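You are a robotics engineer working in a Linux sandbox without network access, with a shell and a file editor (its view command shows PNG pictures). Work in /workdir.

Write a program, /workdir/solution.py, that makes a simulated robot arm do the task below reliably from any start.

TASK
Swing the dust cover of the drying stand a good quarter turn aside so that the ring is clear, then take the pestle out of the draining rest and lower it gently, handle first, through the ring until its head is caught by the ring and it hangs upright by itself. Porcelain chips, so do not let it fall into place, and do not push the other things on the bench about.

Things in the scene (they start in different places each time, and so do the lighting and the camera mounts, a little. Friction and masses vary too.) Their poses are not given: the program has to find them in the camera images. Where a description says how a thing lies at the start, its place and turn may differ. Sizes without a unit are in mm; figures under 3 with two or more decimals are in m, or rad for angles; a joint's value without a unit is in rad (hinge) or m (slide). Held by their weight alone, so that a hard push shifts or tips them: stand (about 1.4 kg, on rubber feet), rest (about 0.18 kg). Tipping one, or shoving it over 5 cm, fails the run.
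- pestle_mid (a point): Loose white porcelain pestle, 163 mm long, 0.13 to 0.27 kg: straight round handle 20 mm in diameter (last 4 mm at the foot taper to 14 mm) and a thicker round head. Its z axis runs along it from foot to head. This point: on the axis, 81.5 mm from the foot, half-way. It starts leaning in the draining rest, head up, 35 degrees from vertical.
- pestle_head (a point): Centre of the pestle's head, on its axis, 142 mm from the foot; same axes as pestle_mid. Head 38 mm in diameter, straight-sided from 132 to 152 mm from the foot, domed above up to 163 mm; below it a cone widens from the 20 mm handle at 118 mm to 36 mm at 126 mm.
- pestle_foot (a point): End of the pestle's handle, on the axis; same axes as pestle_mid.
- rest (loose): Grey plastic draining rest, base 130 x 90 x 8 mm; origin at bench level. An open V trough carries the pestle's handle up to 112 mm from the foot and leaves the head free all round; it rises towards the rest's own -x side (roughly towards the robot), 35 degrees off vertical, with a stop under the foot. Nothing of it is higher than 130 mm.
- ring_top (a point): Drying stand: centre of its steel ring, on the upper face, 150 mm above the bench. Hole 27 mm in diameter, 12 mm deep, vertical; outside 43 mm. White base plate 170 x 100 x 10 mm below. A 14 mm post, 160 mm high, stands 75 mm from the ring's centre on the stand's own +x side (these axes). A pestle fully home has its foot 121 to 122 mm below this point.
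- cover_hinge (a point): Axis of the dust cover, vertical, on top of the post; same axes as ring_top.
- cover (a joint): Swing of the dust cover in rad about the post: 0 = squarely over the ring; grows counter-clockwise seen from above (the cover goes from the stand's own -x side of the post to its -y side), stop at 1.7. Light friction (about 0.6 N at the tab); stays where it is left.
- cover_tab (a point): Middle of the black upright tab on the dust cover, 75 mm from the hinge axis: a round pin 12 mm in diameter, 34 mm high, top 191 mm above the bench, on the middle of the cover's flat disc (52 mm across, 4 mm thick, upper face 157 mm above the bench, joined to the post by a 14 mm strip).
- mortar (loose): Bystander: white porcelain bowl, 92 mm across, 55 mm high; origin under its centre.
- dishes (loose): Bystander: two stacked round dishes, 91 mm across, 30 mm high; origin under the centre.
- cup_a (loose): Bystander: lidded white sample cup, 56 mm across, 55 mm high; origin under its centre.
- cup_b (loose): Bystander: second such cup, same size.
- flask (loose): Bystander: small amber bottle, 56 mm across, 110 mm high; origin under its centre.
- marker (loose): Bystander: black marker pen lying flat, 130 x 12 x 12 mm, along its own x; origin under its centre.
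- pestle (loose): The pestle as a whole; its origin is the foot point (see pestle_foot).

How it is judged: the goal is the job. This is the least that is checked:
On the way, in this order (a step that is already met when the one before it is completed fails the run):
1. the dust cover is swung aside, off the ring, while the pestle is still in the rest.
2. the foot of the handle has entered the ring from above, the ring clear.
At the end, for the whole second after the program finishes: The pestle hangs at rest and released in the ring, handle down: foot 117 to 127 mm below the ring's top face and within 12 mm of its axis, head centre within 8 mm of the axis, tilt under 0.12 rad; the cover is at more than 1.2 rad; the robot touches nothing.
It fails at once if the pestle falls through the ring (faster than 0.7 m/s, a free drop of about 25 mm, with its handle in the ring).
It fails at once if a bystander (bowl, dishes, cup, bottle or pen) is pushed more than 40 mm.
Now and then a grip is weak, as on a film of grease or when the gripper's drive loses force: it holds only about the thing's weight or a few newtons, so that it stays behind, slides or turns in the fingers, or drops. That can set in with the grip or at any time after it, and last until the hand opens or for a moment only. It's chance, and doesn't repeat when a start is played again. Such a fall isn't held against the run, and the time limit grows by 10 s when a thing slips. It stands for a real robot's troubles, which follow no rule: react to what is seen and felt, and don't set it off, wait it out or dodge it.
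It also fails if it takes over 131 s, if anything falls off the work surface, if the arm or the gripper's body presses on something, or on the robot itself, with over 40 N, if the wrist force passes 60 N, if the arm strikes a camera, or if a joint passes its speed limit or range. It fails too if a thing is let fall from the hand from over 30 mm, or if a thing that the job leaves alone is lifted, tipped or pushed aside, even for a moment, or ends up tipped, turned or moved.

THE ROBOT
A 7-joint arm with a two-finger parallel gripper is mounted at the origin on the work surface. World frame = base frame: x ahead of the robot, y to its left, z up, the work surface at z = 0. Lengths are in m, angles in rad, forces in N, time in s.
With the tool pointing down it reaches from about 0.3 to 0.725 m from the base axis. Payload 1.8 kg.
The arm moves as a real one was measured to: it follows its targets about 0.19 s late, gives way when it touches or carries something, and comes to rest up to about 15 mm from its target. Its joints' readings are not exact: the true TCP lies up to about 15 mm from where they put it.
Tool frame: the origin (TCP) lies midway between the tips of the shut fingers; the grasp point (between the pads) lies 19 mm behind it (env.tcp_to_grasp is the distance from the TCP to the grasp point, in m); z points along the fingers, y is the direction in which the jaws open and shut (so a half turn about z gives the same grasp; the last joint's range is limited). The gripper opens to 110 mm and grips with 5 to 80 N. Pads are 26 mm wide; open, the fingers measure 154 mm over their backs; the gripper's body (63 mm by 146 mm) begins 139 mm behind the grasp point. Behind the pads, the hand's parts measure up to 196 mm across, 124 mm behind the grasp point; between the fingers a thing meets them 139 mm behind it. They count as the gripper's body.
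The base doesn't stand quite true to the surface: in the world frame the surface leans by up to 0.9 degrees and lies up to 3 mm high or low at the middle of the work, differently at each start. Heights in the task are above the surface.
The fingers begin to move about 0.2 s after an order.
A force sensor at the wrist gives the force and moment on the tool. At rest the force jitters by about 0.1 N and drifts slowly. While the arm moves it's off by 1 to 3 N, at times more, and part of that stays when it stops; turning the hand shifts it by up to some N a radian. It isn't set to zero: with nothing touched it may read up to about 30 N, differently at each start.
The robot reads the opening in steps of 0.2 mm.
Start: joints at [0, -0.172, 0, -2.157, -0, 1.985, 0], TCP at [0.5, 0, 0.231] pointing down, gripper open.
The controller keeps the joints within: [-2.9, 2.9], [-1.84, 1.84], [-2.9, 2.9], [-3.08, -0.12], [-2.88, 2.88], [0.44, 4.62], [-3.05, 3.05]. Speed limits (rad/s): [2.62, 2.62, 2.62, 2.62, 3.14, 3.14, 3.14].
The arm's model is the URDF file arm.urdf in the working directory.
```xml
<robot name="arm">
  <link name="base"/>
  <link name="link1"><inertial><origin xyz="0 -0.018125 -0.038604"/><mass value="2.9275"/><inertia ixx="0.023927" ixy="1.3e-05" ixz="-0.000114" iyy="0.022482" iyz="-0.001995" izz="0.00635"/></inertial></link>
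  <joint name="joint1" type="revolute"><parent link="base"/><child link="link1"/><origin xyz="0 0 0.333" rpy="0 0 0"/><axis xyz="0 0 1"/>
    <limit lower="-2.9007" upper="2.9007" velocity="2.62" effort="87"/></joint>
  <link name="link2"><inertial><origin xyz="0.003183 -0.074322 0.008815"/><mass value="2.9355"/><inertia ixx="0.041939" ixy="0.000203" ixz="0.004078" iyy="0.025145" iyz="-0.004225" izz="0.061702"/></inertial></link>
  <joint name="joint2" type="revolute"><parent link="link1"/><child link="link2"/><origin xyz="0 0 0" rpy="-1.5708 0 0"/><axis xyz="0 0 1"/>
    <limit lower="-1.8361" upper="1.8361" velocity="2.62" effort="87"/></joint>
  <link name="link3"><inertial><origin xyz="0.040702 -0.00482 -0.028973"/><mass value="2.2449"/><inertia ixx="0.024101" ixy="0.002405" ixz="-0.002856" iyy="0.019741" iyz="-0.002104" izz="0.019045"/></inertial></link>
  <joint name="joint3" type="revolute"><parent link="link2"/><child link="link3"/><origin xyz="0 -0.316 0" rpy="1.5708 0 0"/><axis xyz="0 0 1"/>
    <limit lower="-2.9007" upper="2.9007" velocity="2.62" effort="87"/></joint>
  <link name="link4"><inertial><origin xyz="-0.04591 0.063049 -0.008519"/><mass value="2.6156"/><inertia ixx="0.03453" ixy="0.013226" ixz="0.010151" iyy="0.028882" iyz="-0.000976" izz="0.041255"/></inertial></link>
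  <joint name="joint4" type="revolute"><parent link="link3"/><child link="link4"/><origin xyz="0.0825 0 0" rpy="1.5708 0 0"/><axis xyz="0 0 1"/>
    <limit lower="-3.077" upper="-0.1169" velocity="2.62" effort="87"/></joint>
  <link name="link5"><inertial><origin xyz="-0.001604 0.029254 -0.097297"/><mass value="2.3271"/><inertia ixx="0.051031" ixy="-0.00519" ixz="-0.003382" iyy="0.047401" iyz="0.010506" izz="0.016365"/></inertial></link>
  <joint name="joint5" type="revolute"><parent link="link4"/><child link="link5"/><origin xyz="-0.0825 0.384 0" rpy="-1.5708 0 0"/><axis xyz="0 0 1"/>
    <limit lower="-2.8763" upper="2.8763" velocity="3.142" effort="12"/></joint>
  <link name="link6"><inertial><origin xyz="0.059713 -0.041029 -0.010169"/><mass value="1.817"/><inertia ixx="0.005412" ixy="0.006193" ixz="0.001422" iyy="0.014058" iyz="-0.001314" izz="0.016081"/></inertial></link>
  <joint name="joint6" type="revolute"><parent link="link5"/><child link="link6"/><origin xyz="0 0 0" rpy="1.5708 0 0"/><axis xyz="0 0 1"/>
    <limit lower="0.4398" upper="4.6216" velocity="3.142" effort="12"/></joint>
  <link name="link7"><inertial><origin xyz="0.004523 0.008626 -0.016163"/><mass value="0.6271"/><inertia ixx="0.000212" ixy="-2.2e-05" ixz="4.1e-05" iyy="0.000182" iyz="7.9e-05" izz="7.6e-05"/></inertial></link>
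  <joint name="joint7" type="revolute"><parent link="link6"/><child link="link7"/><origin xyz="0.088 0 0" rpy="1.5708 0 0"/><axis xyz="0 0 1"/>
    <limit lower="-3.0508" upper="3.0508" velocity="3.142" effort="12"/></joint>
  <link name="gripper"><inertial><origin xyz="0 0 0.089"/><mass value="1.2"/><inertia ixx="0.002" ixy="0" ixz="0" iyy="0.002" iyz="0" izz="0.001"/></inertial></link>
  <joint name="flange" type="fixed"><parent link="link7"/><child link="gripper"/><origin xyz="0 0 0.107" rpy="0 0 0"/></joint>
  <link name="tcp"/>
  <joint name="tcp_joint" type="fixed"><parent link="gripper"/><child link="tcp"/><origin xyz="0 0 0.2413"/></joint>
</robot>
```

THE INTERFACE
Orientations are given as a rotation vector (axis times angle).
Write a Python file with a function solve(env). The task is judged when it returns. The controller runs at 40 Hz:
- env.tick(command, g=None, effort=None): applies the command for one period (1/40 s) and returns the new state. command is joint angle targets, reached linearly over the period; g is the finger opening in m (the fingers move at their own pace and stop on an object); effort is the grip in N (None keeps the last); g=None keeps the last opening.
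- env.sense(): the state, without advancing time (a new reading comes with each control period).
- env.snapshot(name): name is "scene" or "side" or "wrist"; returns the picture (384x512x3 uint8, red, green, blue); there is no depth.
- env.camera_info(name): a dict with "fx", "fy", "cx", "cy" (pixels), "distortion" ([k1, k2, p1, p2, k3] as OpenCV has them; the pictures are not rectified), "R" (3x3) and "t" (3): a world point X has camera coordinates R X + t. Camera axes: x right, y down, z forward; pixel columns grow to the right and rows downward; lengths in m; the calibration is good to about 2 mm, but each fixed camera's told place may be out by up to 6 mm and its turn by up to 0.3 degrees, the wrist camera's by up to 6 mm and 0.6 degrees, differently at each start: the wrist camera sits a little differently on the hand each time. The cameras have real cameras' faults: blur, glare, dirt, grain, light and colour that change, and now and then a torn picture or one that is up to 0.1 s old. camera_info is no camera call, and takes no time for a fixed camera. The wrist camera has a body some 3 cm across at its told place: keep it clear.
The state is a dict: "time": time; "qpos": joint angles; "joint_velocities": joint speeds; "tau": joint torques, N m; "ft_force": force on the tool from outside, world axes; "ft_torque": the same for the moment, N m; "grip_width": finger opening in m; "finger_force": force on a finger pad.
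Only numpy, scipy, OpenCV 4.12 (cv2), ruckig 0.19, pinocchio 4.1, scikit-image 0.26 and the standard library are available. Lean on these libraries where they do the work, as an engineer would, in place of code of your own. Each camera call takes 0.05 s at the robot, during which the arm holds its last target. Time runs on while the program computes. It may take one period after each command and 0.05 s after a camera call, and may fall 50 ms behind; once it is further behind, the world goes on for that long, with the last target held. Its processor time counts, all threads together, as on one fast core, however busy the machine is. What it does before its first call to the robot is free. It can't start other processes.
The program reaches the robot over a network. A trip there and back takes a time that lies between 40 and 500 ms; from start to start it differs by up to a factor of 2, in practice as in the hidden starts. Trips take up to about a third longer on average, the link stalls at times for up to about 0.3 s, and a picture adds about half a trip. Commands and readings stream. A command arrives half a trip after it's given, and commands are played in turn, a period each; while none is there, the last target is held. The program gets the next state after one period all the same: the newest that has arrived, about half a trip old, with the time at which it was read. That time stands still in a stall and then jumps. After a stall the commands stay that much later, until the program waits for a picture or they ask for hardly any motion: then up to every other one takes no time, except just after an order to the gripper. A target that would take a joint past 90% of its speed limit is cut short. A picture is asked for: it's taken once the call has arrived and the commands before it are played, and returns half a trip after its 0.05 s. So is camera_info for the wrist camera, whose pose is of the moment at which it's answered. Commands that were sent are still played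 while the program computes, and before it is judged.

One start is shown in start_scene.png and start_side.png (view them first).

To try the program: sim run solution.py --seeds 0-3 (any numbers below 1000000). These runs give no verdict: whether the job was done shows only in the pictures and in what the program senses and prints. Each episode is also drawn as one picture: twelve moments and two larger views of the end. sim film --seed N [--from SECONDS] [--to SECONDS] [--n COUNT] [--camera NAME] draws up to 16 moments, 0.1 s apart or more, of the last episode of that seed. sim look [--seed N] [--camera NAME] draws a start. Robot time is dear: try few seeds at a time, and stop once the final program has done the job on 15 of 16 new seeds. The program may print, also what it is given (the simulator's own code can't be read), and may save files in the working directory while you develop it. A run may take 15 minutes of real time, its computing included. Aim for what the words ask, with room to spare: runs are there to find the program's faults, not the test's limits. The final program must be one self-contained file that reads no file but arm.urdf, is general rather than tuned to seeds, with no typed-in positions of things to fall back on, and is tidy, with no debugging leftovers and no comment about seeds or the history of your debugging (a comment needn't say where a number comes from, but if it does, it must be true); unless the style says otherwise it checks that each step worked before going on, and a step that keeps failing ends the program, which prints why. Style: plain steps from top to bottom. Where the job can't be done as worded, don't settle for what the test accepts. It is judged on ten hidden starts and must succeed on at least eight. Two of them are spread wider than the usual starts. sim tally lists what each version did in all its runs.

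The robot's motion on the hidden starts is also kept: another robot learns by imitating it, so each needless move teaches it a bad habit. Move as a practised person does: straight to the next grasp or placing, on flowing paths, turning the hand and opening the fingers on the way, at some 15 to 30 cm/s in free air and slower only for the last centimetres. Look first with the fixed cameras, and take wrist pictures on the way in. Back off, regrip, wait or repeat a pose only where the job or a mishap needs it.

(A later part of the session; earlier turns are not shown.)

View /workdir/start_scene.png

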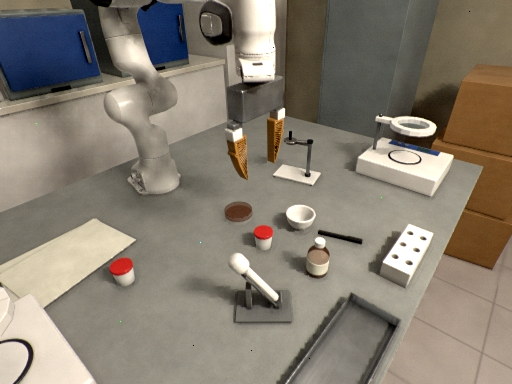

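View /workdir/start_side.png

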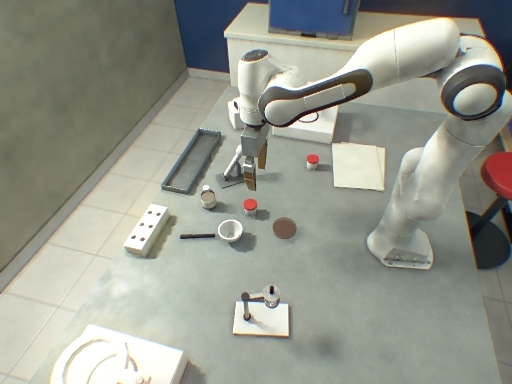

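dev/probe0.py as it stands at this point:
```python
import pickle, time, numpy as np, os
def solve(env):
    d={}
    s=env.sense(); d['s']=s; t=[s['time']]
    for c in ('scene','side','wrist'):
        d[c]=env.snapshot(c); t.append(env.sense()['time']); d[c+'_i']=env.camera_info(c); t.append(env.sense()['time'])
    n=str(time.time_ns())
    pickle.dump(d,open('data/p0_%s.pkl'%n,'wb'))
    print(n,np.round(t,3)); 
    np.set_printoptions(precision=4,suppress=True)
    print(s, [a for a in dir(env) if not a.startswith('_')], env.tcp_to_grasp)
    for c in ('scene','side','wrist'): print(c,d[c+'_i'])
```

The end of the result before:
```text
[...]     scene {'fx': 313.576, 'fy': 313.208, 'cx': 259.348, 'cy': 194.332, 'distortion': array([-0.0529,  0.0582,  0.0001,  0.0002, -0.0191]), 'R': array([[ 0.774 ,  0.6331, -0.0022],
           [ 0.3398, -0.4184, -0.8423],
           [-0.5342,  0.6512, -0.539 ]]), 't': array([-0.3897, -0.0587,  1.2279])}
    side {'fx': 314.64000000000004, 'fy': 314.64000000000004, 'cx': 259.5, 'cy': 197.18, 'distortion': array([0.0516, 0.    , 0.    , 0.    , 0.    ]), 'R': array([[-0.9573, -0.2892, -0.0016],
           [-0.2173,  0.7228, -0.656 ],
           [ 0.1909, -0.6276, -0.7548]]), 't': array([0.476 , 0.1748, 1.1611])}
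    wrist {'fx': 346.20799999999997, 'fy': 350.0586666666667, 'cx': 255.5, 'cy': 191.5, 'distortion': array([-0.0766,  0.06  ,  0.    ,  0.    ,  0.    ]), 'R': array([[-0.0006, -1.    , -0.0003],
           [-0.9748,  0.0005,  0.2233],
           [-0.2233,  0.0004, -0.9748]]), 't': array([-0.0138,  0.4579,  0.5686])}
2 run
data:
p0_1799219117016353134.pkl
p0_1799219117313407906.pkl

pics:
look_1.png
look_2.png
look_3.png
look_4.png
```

```bash
cd /workdir; rm data/*; sed -i '/print(s,/d; /print(c,d/d' dev/probe0.py; sim run dev/probe0.py --seeds 0-23 > data/log0.txt; cat > dev/ren.py <<'E'
import re,os,sys
t=open(sys.argv[1]).read()
for m in re.finditer(r'seed (\d+):.*?(\d{19})',t,re.S):
    f='data/%s_%s.pkl'%(sys.argv[2],m[2])
    if os.path.exists(f): os.rename(f,'data/%s_s%s.pkl'%(sys.argv[2],m[1]))
E
python dev/ren.py data/log0.txt p0; grep -A3 seed data/log0.txt | grep '\[' | head -30; cat > dev/mont.py <<'E'
import pickle,cv2,numpy as np
for c in ('scene','side','wrist'):
  for k in range(2):
    ims=[pickle.load(open(f'data/p0_s{s}.pkl','rb'))[c] for s in range(12*k,12*k+12)]
    cv2.imwrite(f'dev/m_{c}{k}.png',np.vstack([np.hstack(ims[i*4:i*4+4]) for i in range(3)])[...,::-1])
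E
python dev/mont.py
```

View /workdir/dev/m_scene0.png

View /workdir/dev/m_side0.png

View /workdir/dev/m_wrist0.png

```text
    1799219135954137942 [0.    0.475 0.475 1.183 1.183 1.8   2.275]
    1799219134883117129 [0.    0.267 0.267 0.583 0.583 1.042 1.267]
    1799219137970826678 [0.    0.425 0.425 1.108 1.108 1.742 2.2  ]
    1799219139159117781 [0.    0.292 0.292 0.658 0.658 1.117 1.35 ]
    1799219143650613921 [0.    0.417 0.417 1.067 1.067 1.575 1.925]
    1799219143664212899 [0.    0.442 0.442 0.892 0.892 1.3   1.558]
    1799219146399771541 [0.    0.35  0.35  0.85  0.85  1.475 1.758]
    1799219148038739288 [0.    0.425 0.425 0.975 0.975 1.55  1.85 ]
    1799219152283507128 [0.    0.45  0.45  1.067 1.067 1.708 2.058]
    1799219152517726883 [0.    0.533 0.533 1.233 1.233 1.875 2.3  ]
    1799219155666464391 [0.    0.433 0.433 1.192 1.192 1.85  2.283]
    1799219155832097388 [0.    0.517 0.517 1.058 1.058 1.7   2.142]
    1799219160014515722 [0.    0.283 0.283 0.825 0.825 1.267 1.575]
    1799219160441501360 [0.    0.417 0.417 0.95  0.95  1.725 2.083]
    1799219163423766924 [0.    0.333 0.333 0.792 0.792 1.342 1.625]
    1799219164310087047 [0.    0.425 0.425 1.05  1.05  1.692 2.108]
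    1799219167743199891 [0.    0.358 0.358 0.767 0.767 1.233 1.508]
    1799219168955021106 [0.    0.283 0.283 0.725 0.725 1.183 1.467]
    1799219171090869984 [0.    0.508 0.508 1.092 1.092 1.75  2.108]
    1799219171650429585 [0.    0.3   0.3   0.708 0.708 1.05  1.325]
    1799219174783467722 [0.    0.408 0.408 0.958 0.958 1.475 1.825]
    1799219175178898481 [0.    0.317 0.317 0.925 0.925 1.392 1.658]
    1799219177186584067 [0.    0.233 0.233 0.733 0.733 1.117 1.383]
    1799219178179802695 [0.    0.375 0.375 0.9   0.9   1.425 1.783]
```

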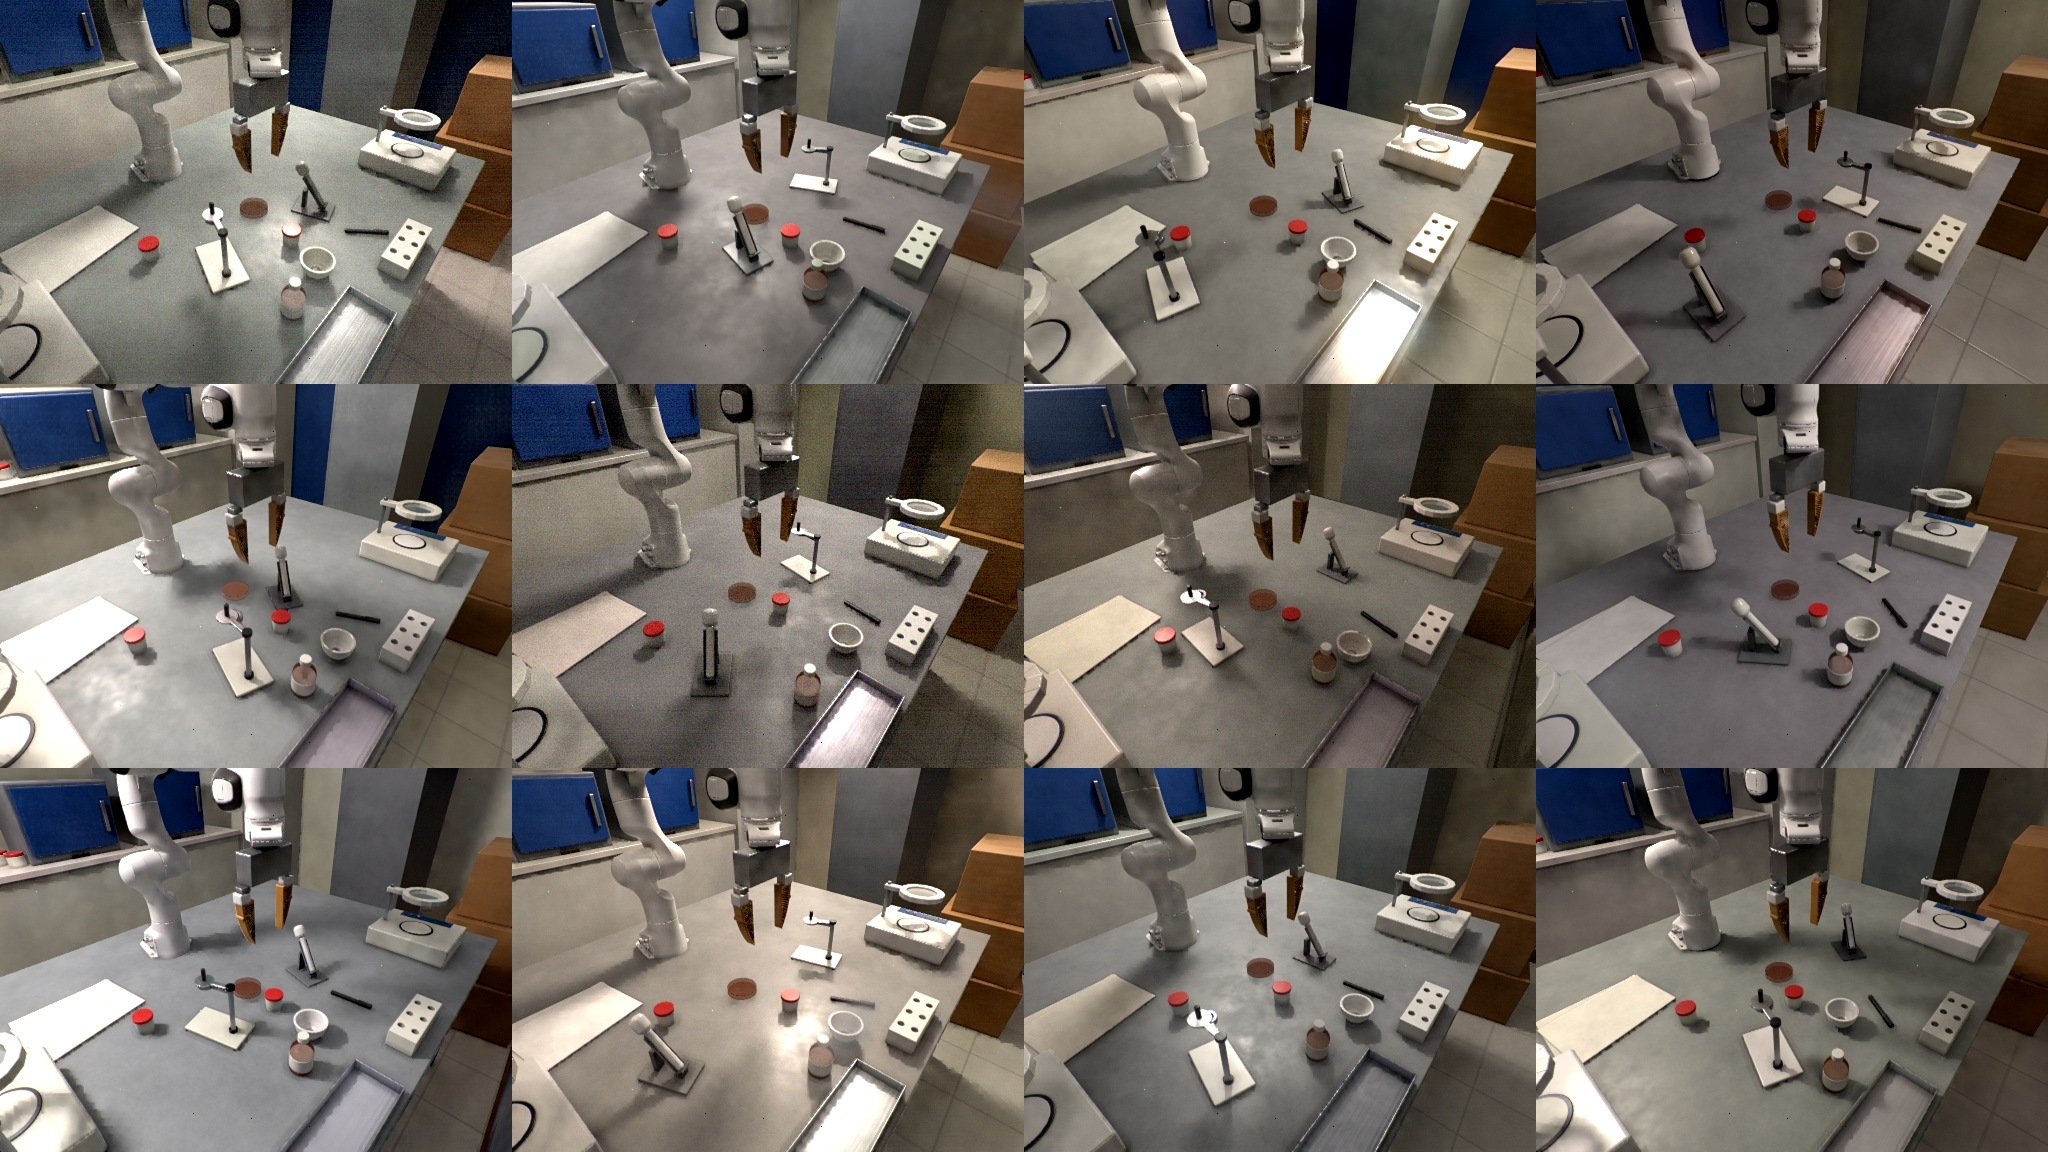

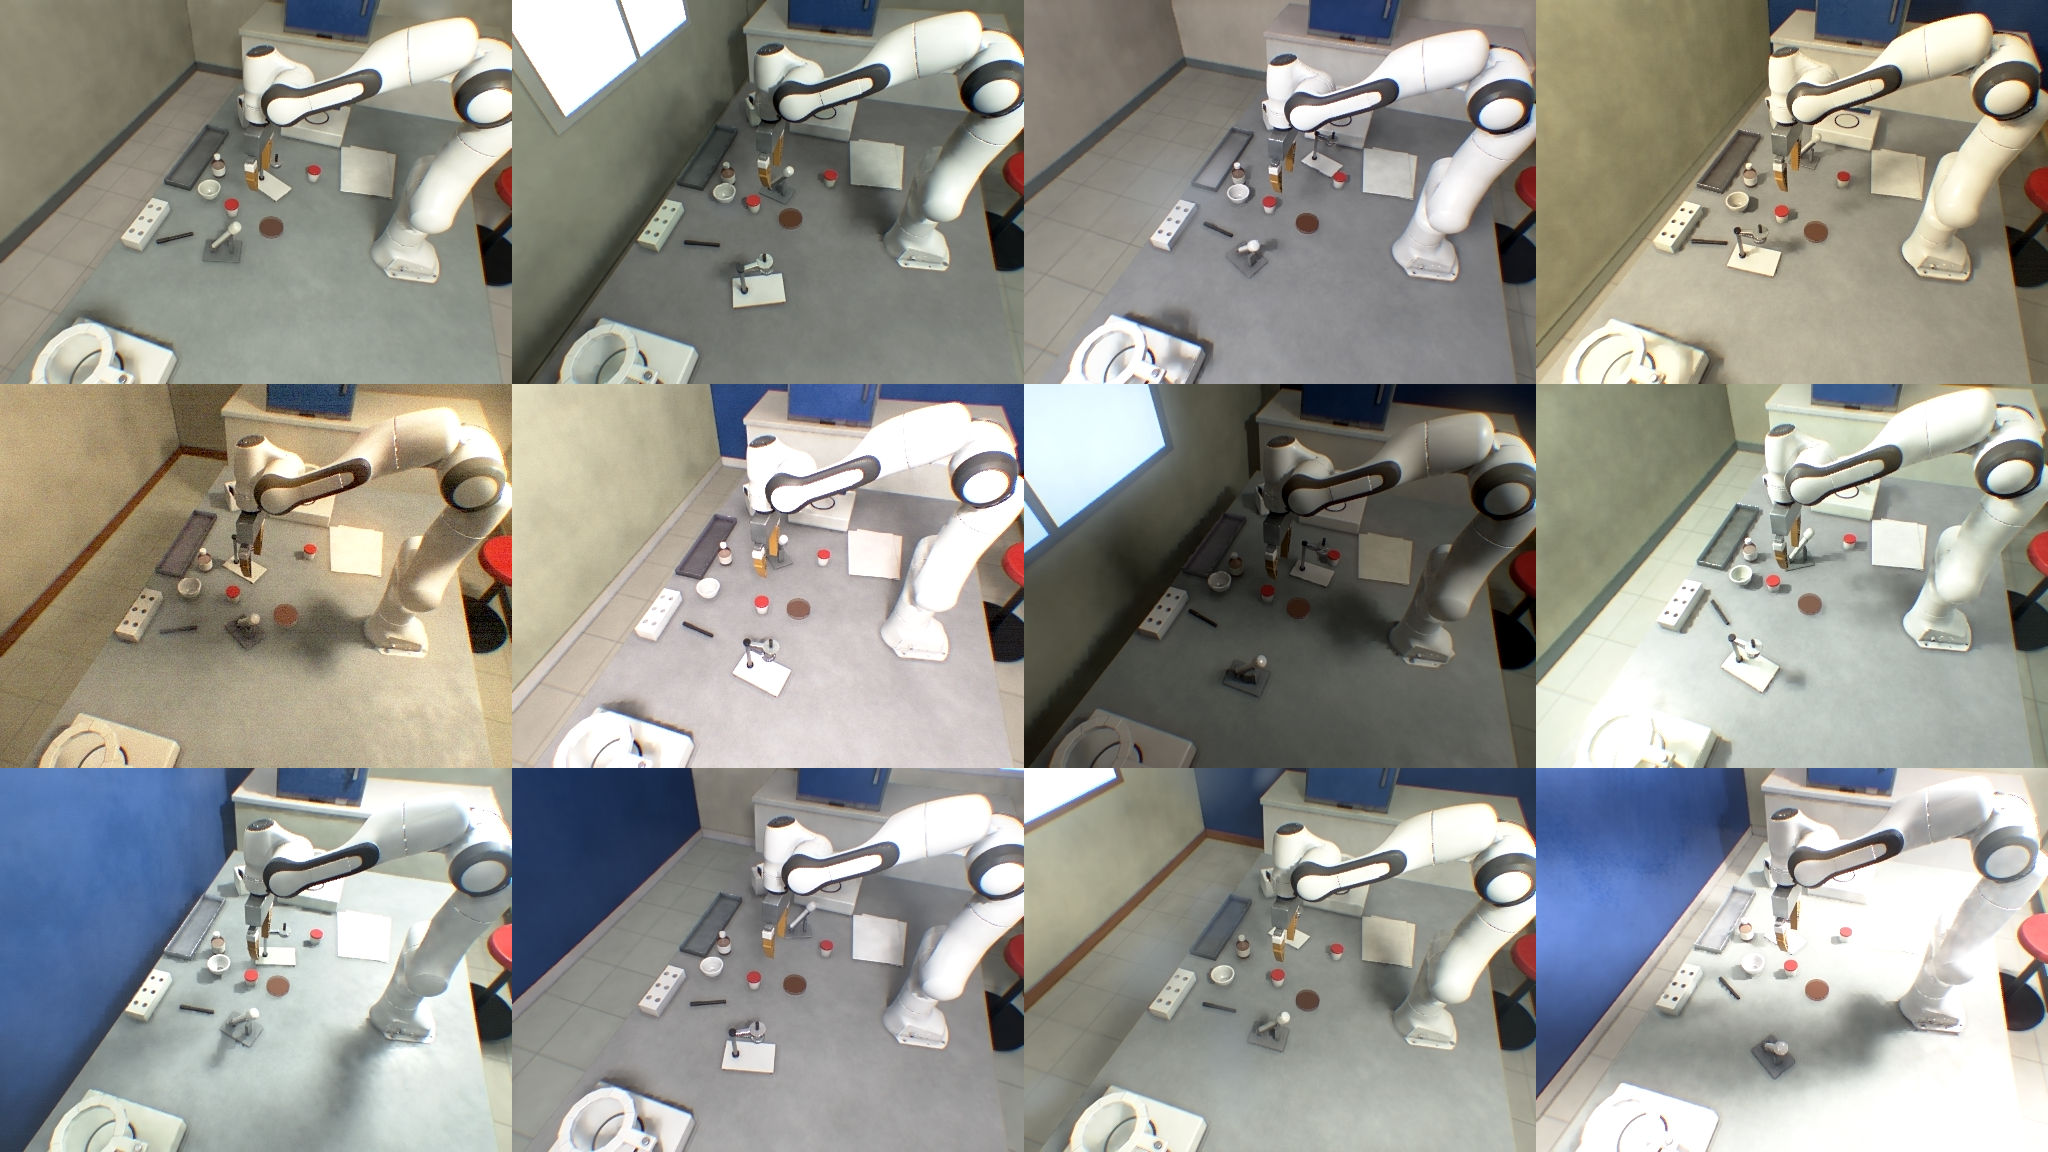

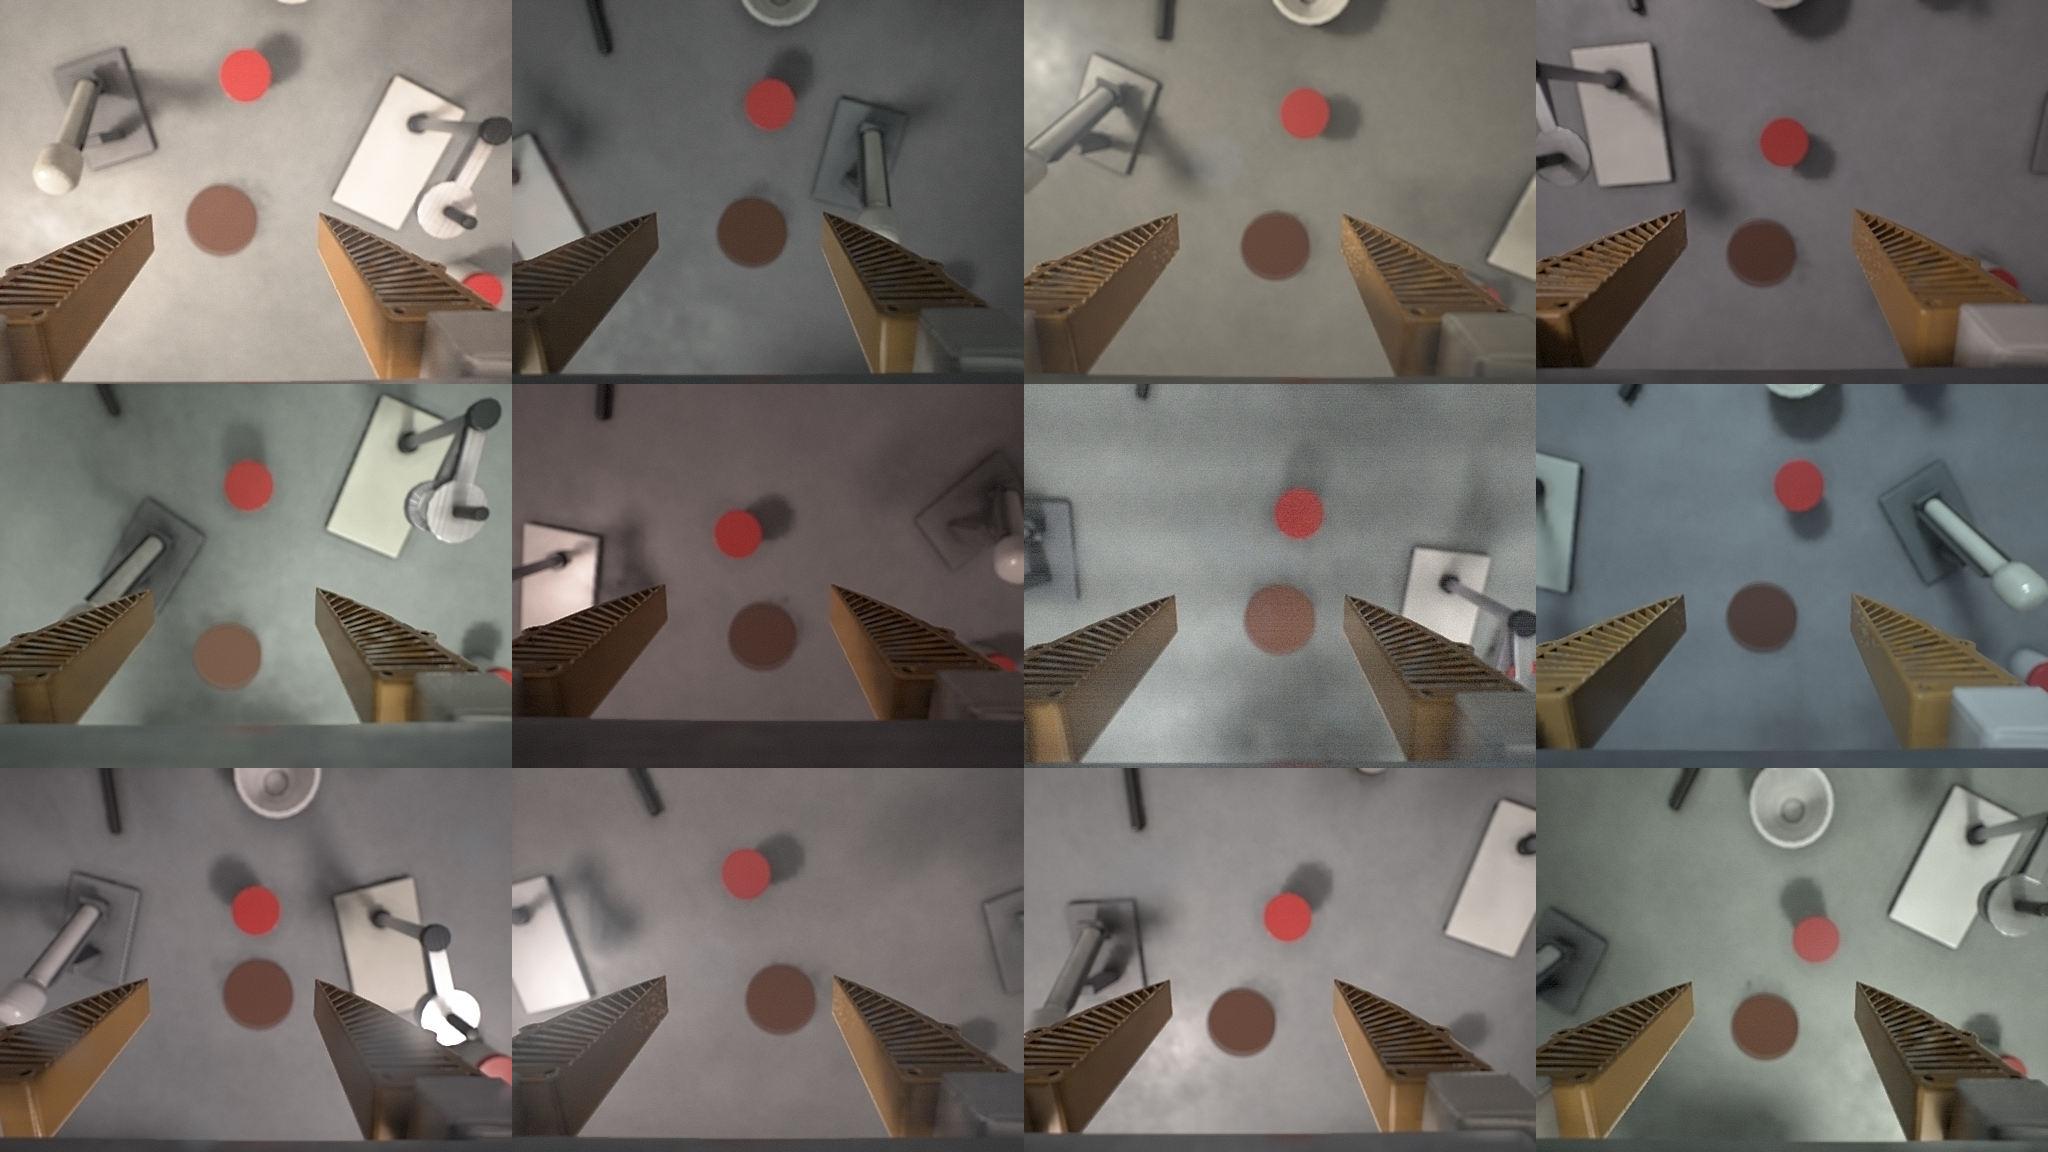

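```bash
cd /workdir; cat > dev/z.py <<'E'
import pickle,cv2,numpy as np
def crop(s,c,x,y,w,k):
    im=pickle.load(open(f'data/p0_s{s}.pkl','rb'))[c]
    return cv2.resize(im[y:y+w,x:x+w],(500,500),interpolation=cv2.INTER_CUBIC)
a=[crop(8,'scene',170,185,110,5),crop(4,'scene',190,210,110,5),crop(7,'scene',175,195,100,5),crop(9,'scene',105,230,110,5),
crop(4,'wrist',312,0,200,3),crop(7,'wrist',322,60,190,3),crop(0,'wrist',10,25,190,3),crop(1,'side',200,235,90,3)]
cv2.imwrite('dev/z.png',np.vstack([np.hstack(a[:4]),np.hstack(a[4:])])[...,::-1])
E
python dev/z.py
cat > dev/kin.py <<'E'
import pinocchio as pin, numpy as np, pickle
m=pin.buildModelFromUrdf('arm.urdf'); d=m.createData(); f=m.getFrameId('tcp')
np.set_printoptions(precision=5,suppress=True)
for s in range(4):
    D=pickle.load(open(f'data/p0_s{s}.pkl','rb'))
    pin.framesForwardKinematics(m,d,D['s']['qpos']); T=d.oMf[f].homogeneous
    C=np.eye(4); C[:3,:3]=D['wrist_i']['R']; C[:3,3]=D['wrist_i']['t']
    print(T if s==0 else '', np.linalg.inv(T)@np.linalg.inv(C))
    for c in ('scene','side'): print(-D[c+'_i']['R'].T@D[c+'_i']['t'])
E
python dev/kin.py
```

View /workdir/dev/z.png

```text
[[ 1.      -0.      -0.00013  0.49992]
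 [-0.      -1.       0.00001  0.00001]
 [-0.00013 -0.00001 -1.       0.23103]
 [ 0.       0.       0.       1.     ]] [[-0.0006  -0.97479 -0.22313  0.07332]
 [ 1.      -0.00052 -0.00039  0.01426]
 [ 0.00027 -0.22313  0.97479 -0.22095]
 [ 0.       0.       0.       1.     ]]
[ 0.96731 -0.56204  0.65335]
[0.2604  0.71666 0.98406]
 [[-0.00061 -0.97479 -0.22313  0.07332]
 [ 1.      -0.00053 -0.00039  0.01426]
 [ 0.00026 -0.22313  0.97479 -0.22095]
 [ 0.       0.       0.       1.     ]]
[ 0.97755 -0.57748  0.61151]
[0.27202 0.74    0.99186]
 [[-0.00061 -0.97479 -0.22314  0.07331]
 [ 1.      -0.00054 -0.0004   0.01426]
 [ 0.00027 -0.22314  0.97479 -0.22095]
 [ 0.       0.       0.       1.     ]]
[ 0.98475 -0.55706  0.63617]
[0.25331 0.73256 1.01793]
 [[-0.0006  -0.97479 -0.22314  0.07332]
 [ 1.      -0.00052 -0.00038  0.01426]
 [ 0.00026 -0.22314  0.97479 -0.22095]
 [ 0.       0.       0.       1.     ]]
[ 0.97609 -0.56863  0.64514]
[0.22517 0.7445  0.97316]
```

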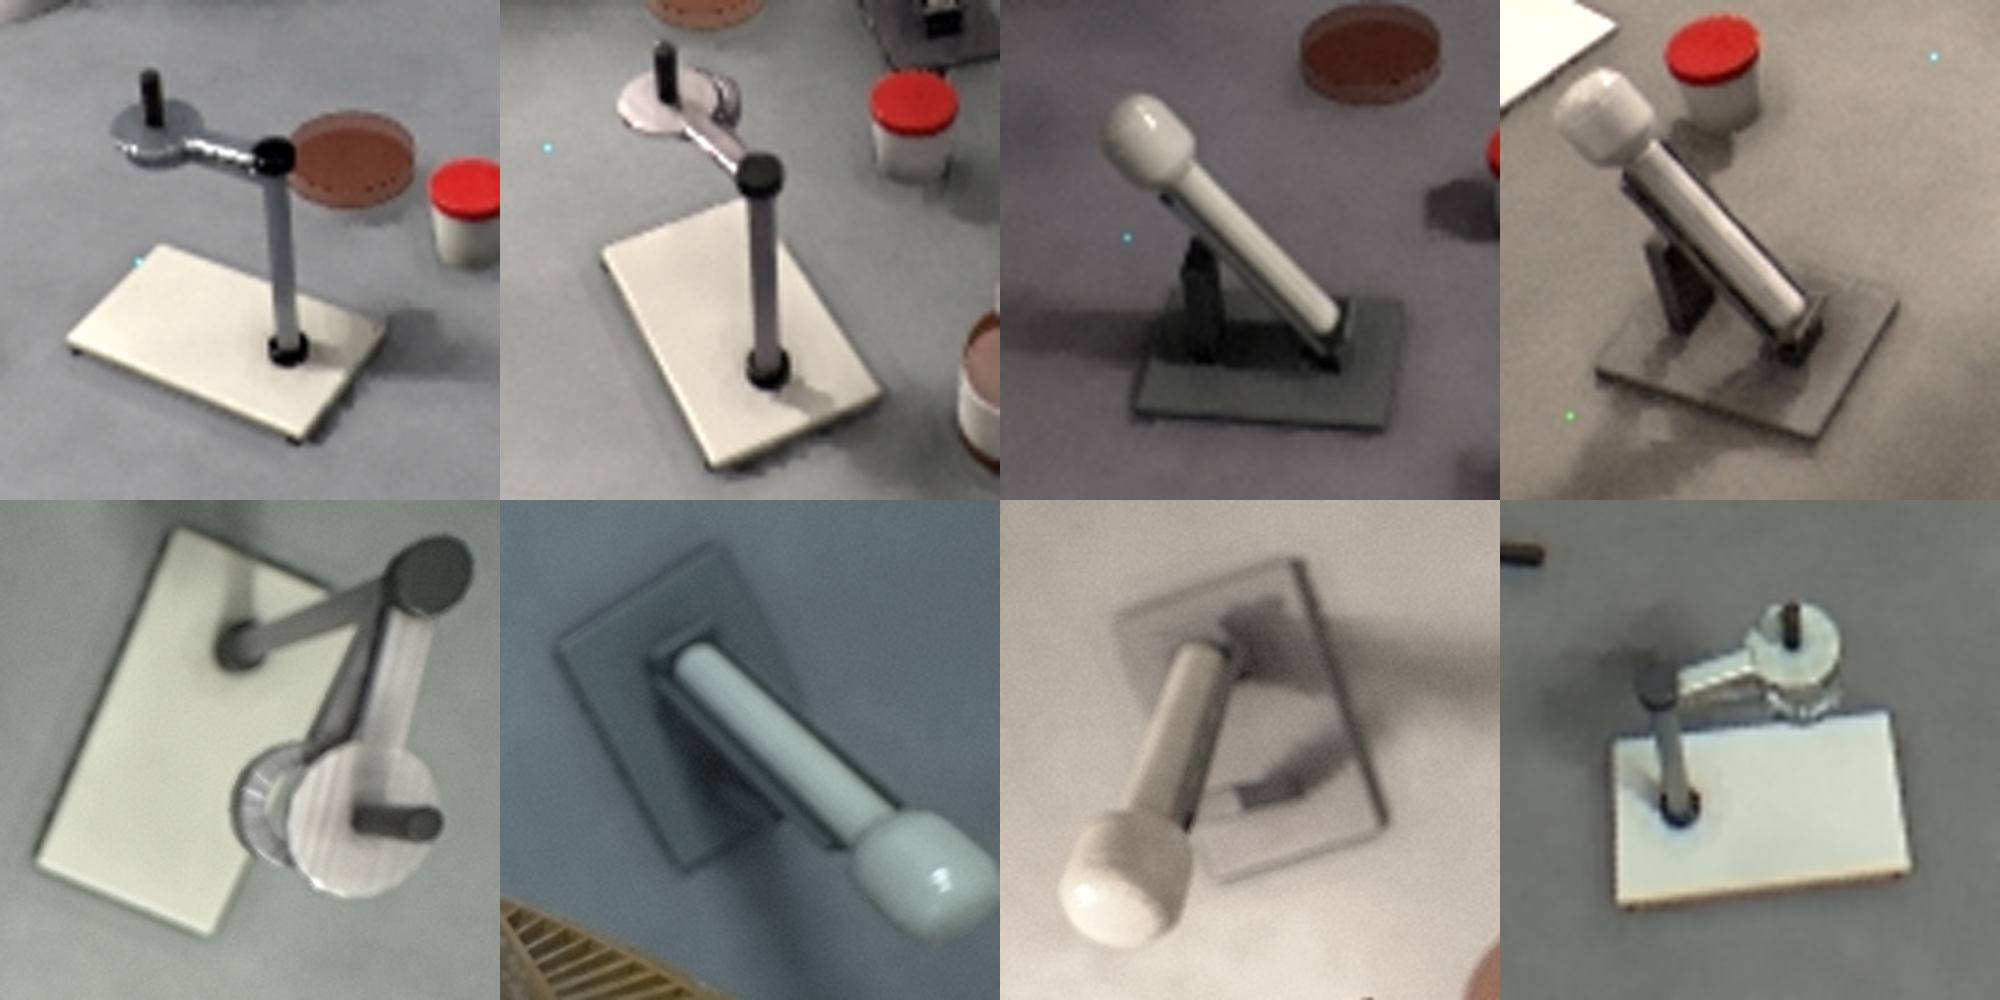

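```bash
cd /workdir; cat > dev/z.py <<'E'
import pickle,cv2,numpy as np
o=[]
for s in (7,10):
    im=pickle.load(open(f'data/p0_s{s}.pkl','rb'))['wrist']
    o.append(cv2.resize(im[190:],None,fx=4,fy=4,interpolation=cv2.INTER_CUBIC))
cv2.imwrite('dev/z.png',np.vstack(o)[...,::-1])
E
python dev/z.py
```

View /workdir/dev/z.png

View /workdir/dev/m_scene1.png

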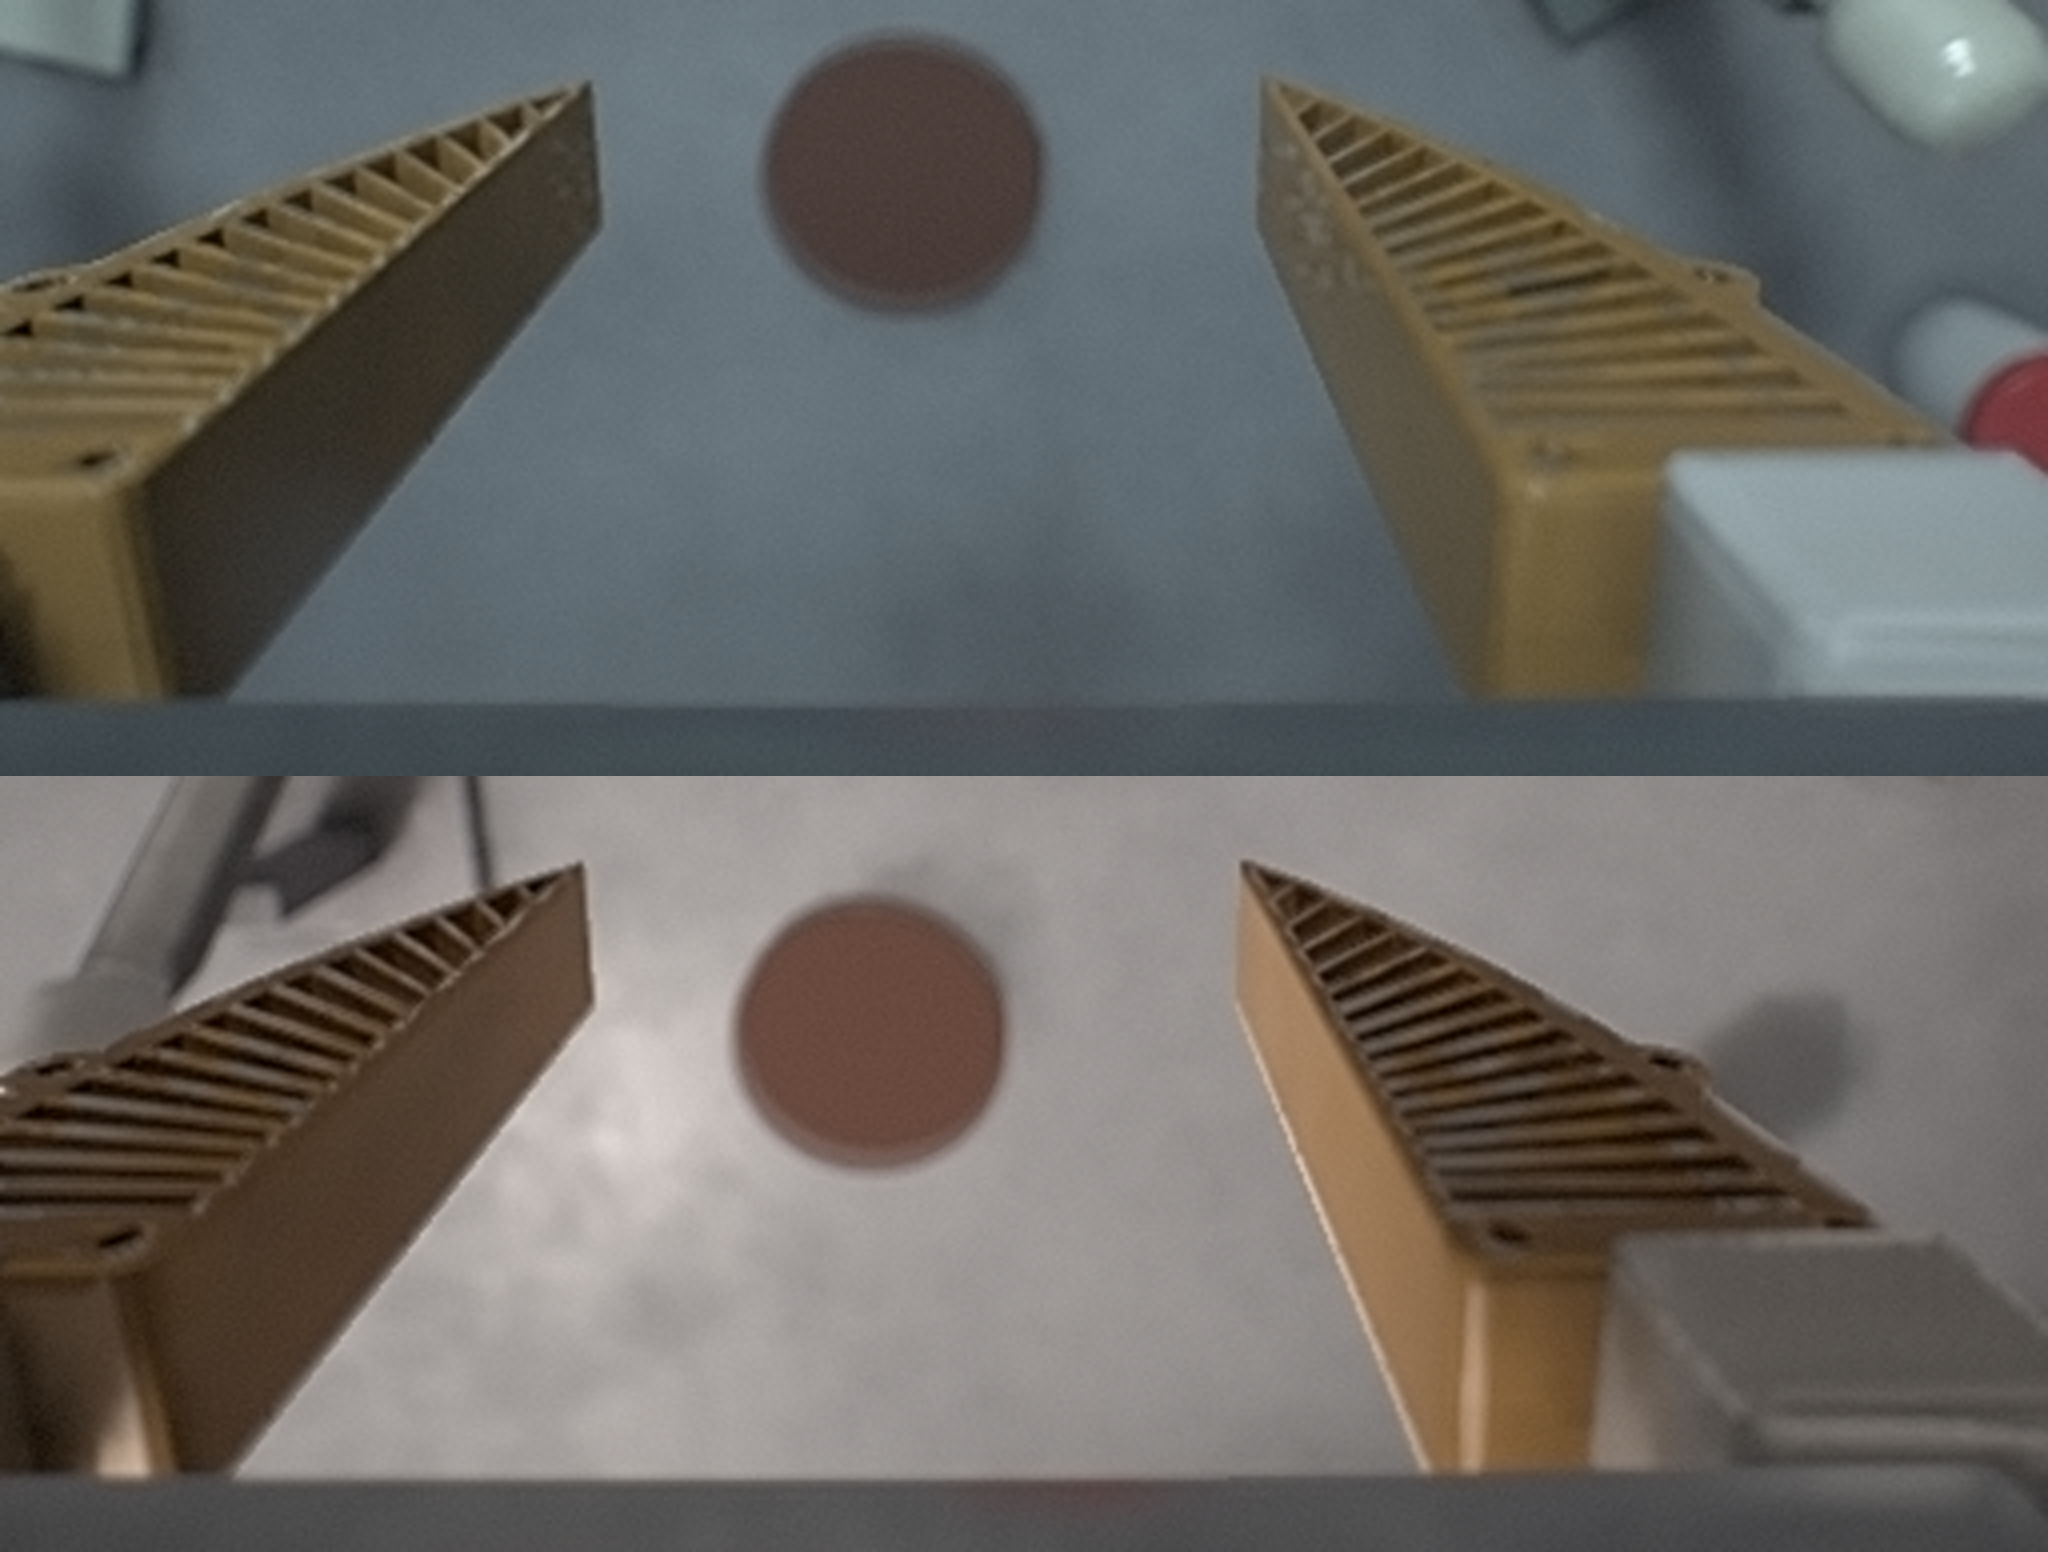

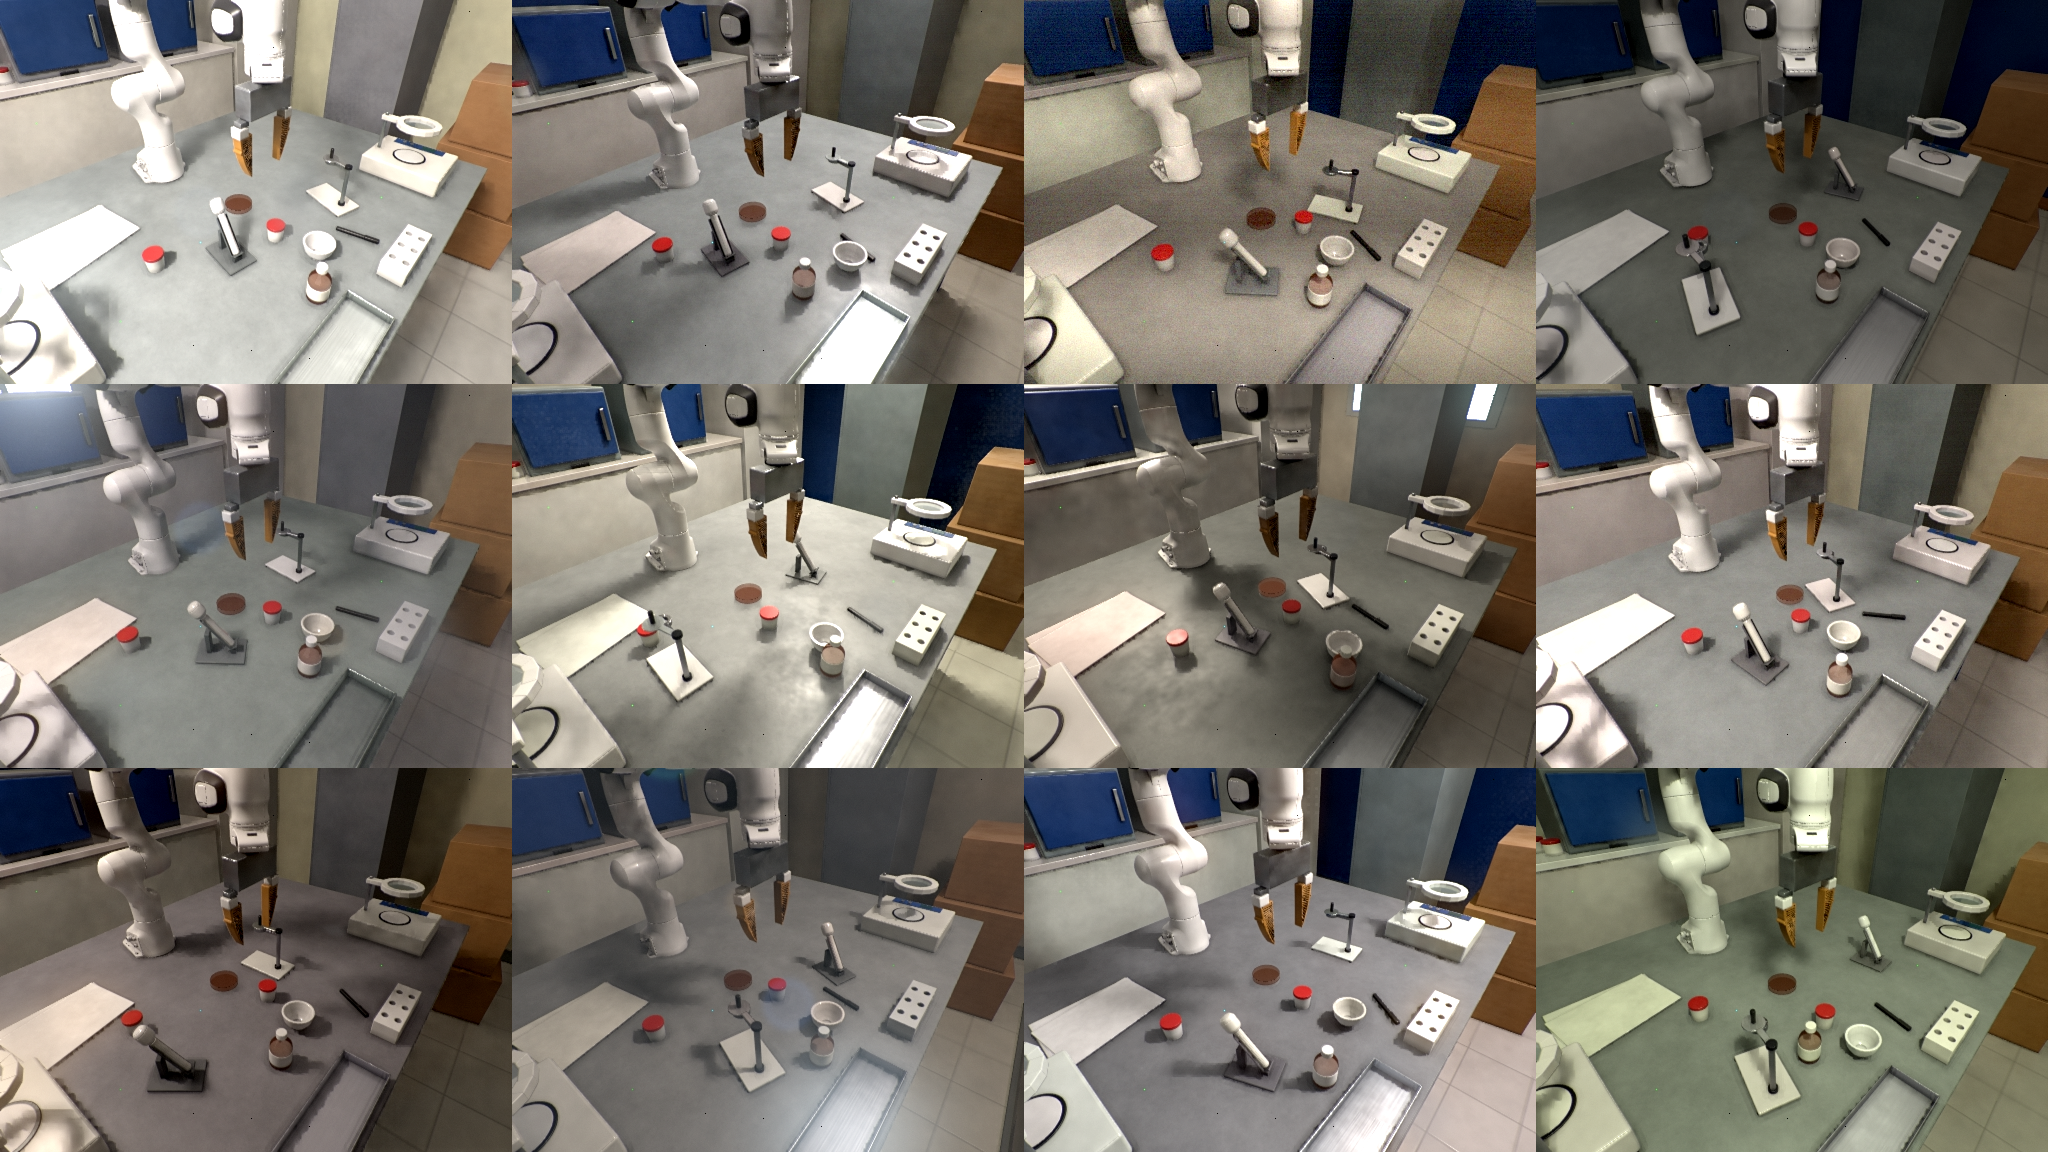

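```bash
cd /workdir; cat > dev/bp.py <<'E'
import pickle,cv2,numpy as np
np.set_printoptions(precision=1,suppress=True)
def ray(I,uv):
    K=np.array([[I['fx'],0,I['cx']],[0,I['fy'],I['cy']],[0,0,1]])
    n=cv2.undistortPoints(np.array([[uv]],float),K,I['distortion'])[0,0]
    return -I['R'].T@I['t'], I['R'].T@np.r_[n,1]
def bp(s,c,x,y,w,p,z):
    I=pickle.load(open(f'data/p0_s{s}.pkl','rb'))[c+'_i']
    o,d=ray(I,(np.array(p)+.5)*w/500-.5+[x,y]); return (o+d*(z/1e3-o[2])/d[2])*1e3
for a,pts in (((8,'scene',170,185,110),[((162,244),10),((386,322),10),((300,430),10),((68,338),10),((288,346),14),((274,152),163),((150,72),191)]),
 ((4,'wrist',312,0,200),[((175,25),10),((355,103),10),((208,437),10),((37,363),10),((241,145),14),((432,72),163),((425,323),191)]),
 ((7,'scene',175,195,100),[((404,300),8),((386,422),8),((133,408),8),((332,325),25),((147,140),140)]),
 ((7,'wrist',322,60,190),[((215,38),8),((55,148),8),((183,370),8),((186,152),25),((428,362),140)])):
    print(a)
    for p,z in pts: print(bp(*a,p,z))
# fingers
D=pickle.load(open('data/p0_s7.pkl','rb'))
for p,y in (((590,82),55),((601,225),55),((225,700),55),((150,480),55),((1265,75),-55),((1258,222),-55),((1470,695),-55),((1500,450),-55)):
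    o,d=ray(D['wrist_i'],(np.array(p)+.5)/4-.5+[0,190]); print((o+d*(y/1e3-o[1])/d[1])*1e3-[500,0,231])
E
python dev/bp.py
```

```text
(8, 'scene', 170, 185, 110)
[ 398.2 -146.7   10. ]
[ 557.1 -102.8   10. ]
[ 580.2 -197.3   10. ]
[ 423.4 -240.1   10. ]
[ 530.6 -159.    14. ]
[ 537.9 -163.3  163. ]
[ 463.3 -182.6  191. ]
(4, 'wrist', 312, 0, 200)
[ 692.1 -164.8   10. ]
[ 658.1 -255.7   10. ]
[ 494.5 -196.7   10. ]
[ 532.3 -104.7   10. ]
[ 637.8 -199.6   14. ]
[ 637.8 -195.4  163. ]
[ 561.6 -186.   191. ]
(7, 'scene', 175, 195, 100)
[ 562.6 -109.2    8. ]
[ 609.  -181.1    8. ]
[ 502.3 -252.2    8. ]
[ 555.5 -159.3   25. ]
[ 482.3 -203.2  140. ]
(7, 'wrist', 322, 60, 190)
[ 619.4 -197.9    8. ]
[ 568.4 -124.1    8. ]
[ 459.6 -195.6    8. ]
[ 567.2 -181.4   25. ]
[ 496.2 -231.3  140. ]
[12.9 55.   9.8]
[-11.2  55.    9.8]
[-10.7  55.  120.2]
[ 13.3  55.  124.9]
[ 10.1 -55.   -4.3]
[-16.5 -55.   -5.1]
[-15.1 -55.  113.8]
[ 10.6 -55.  115.4]
```

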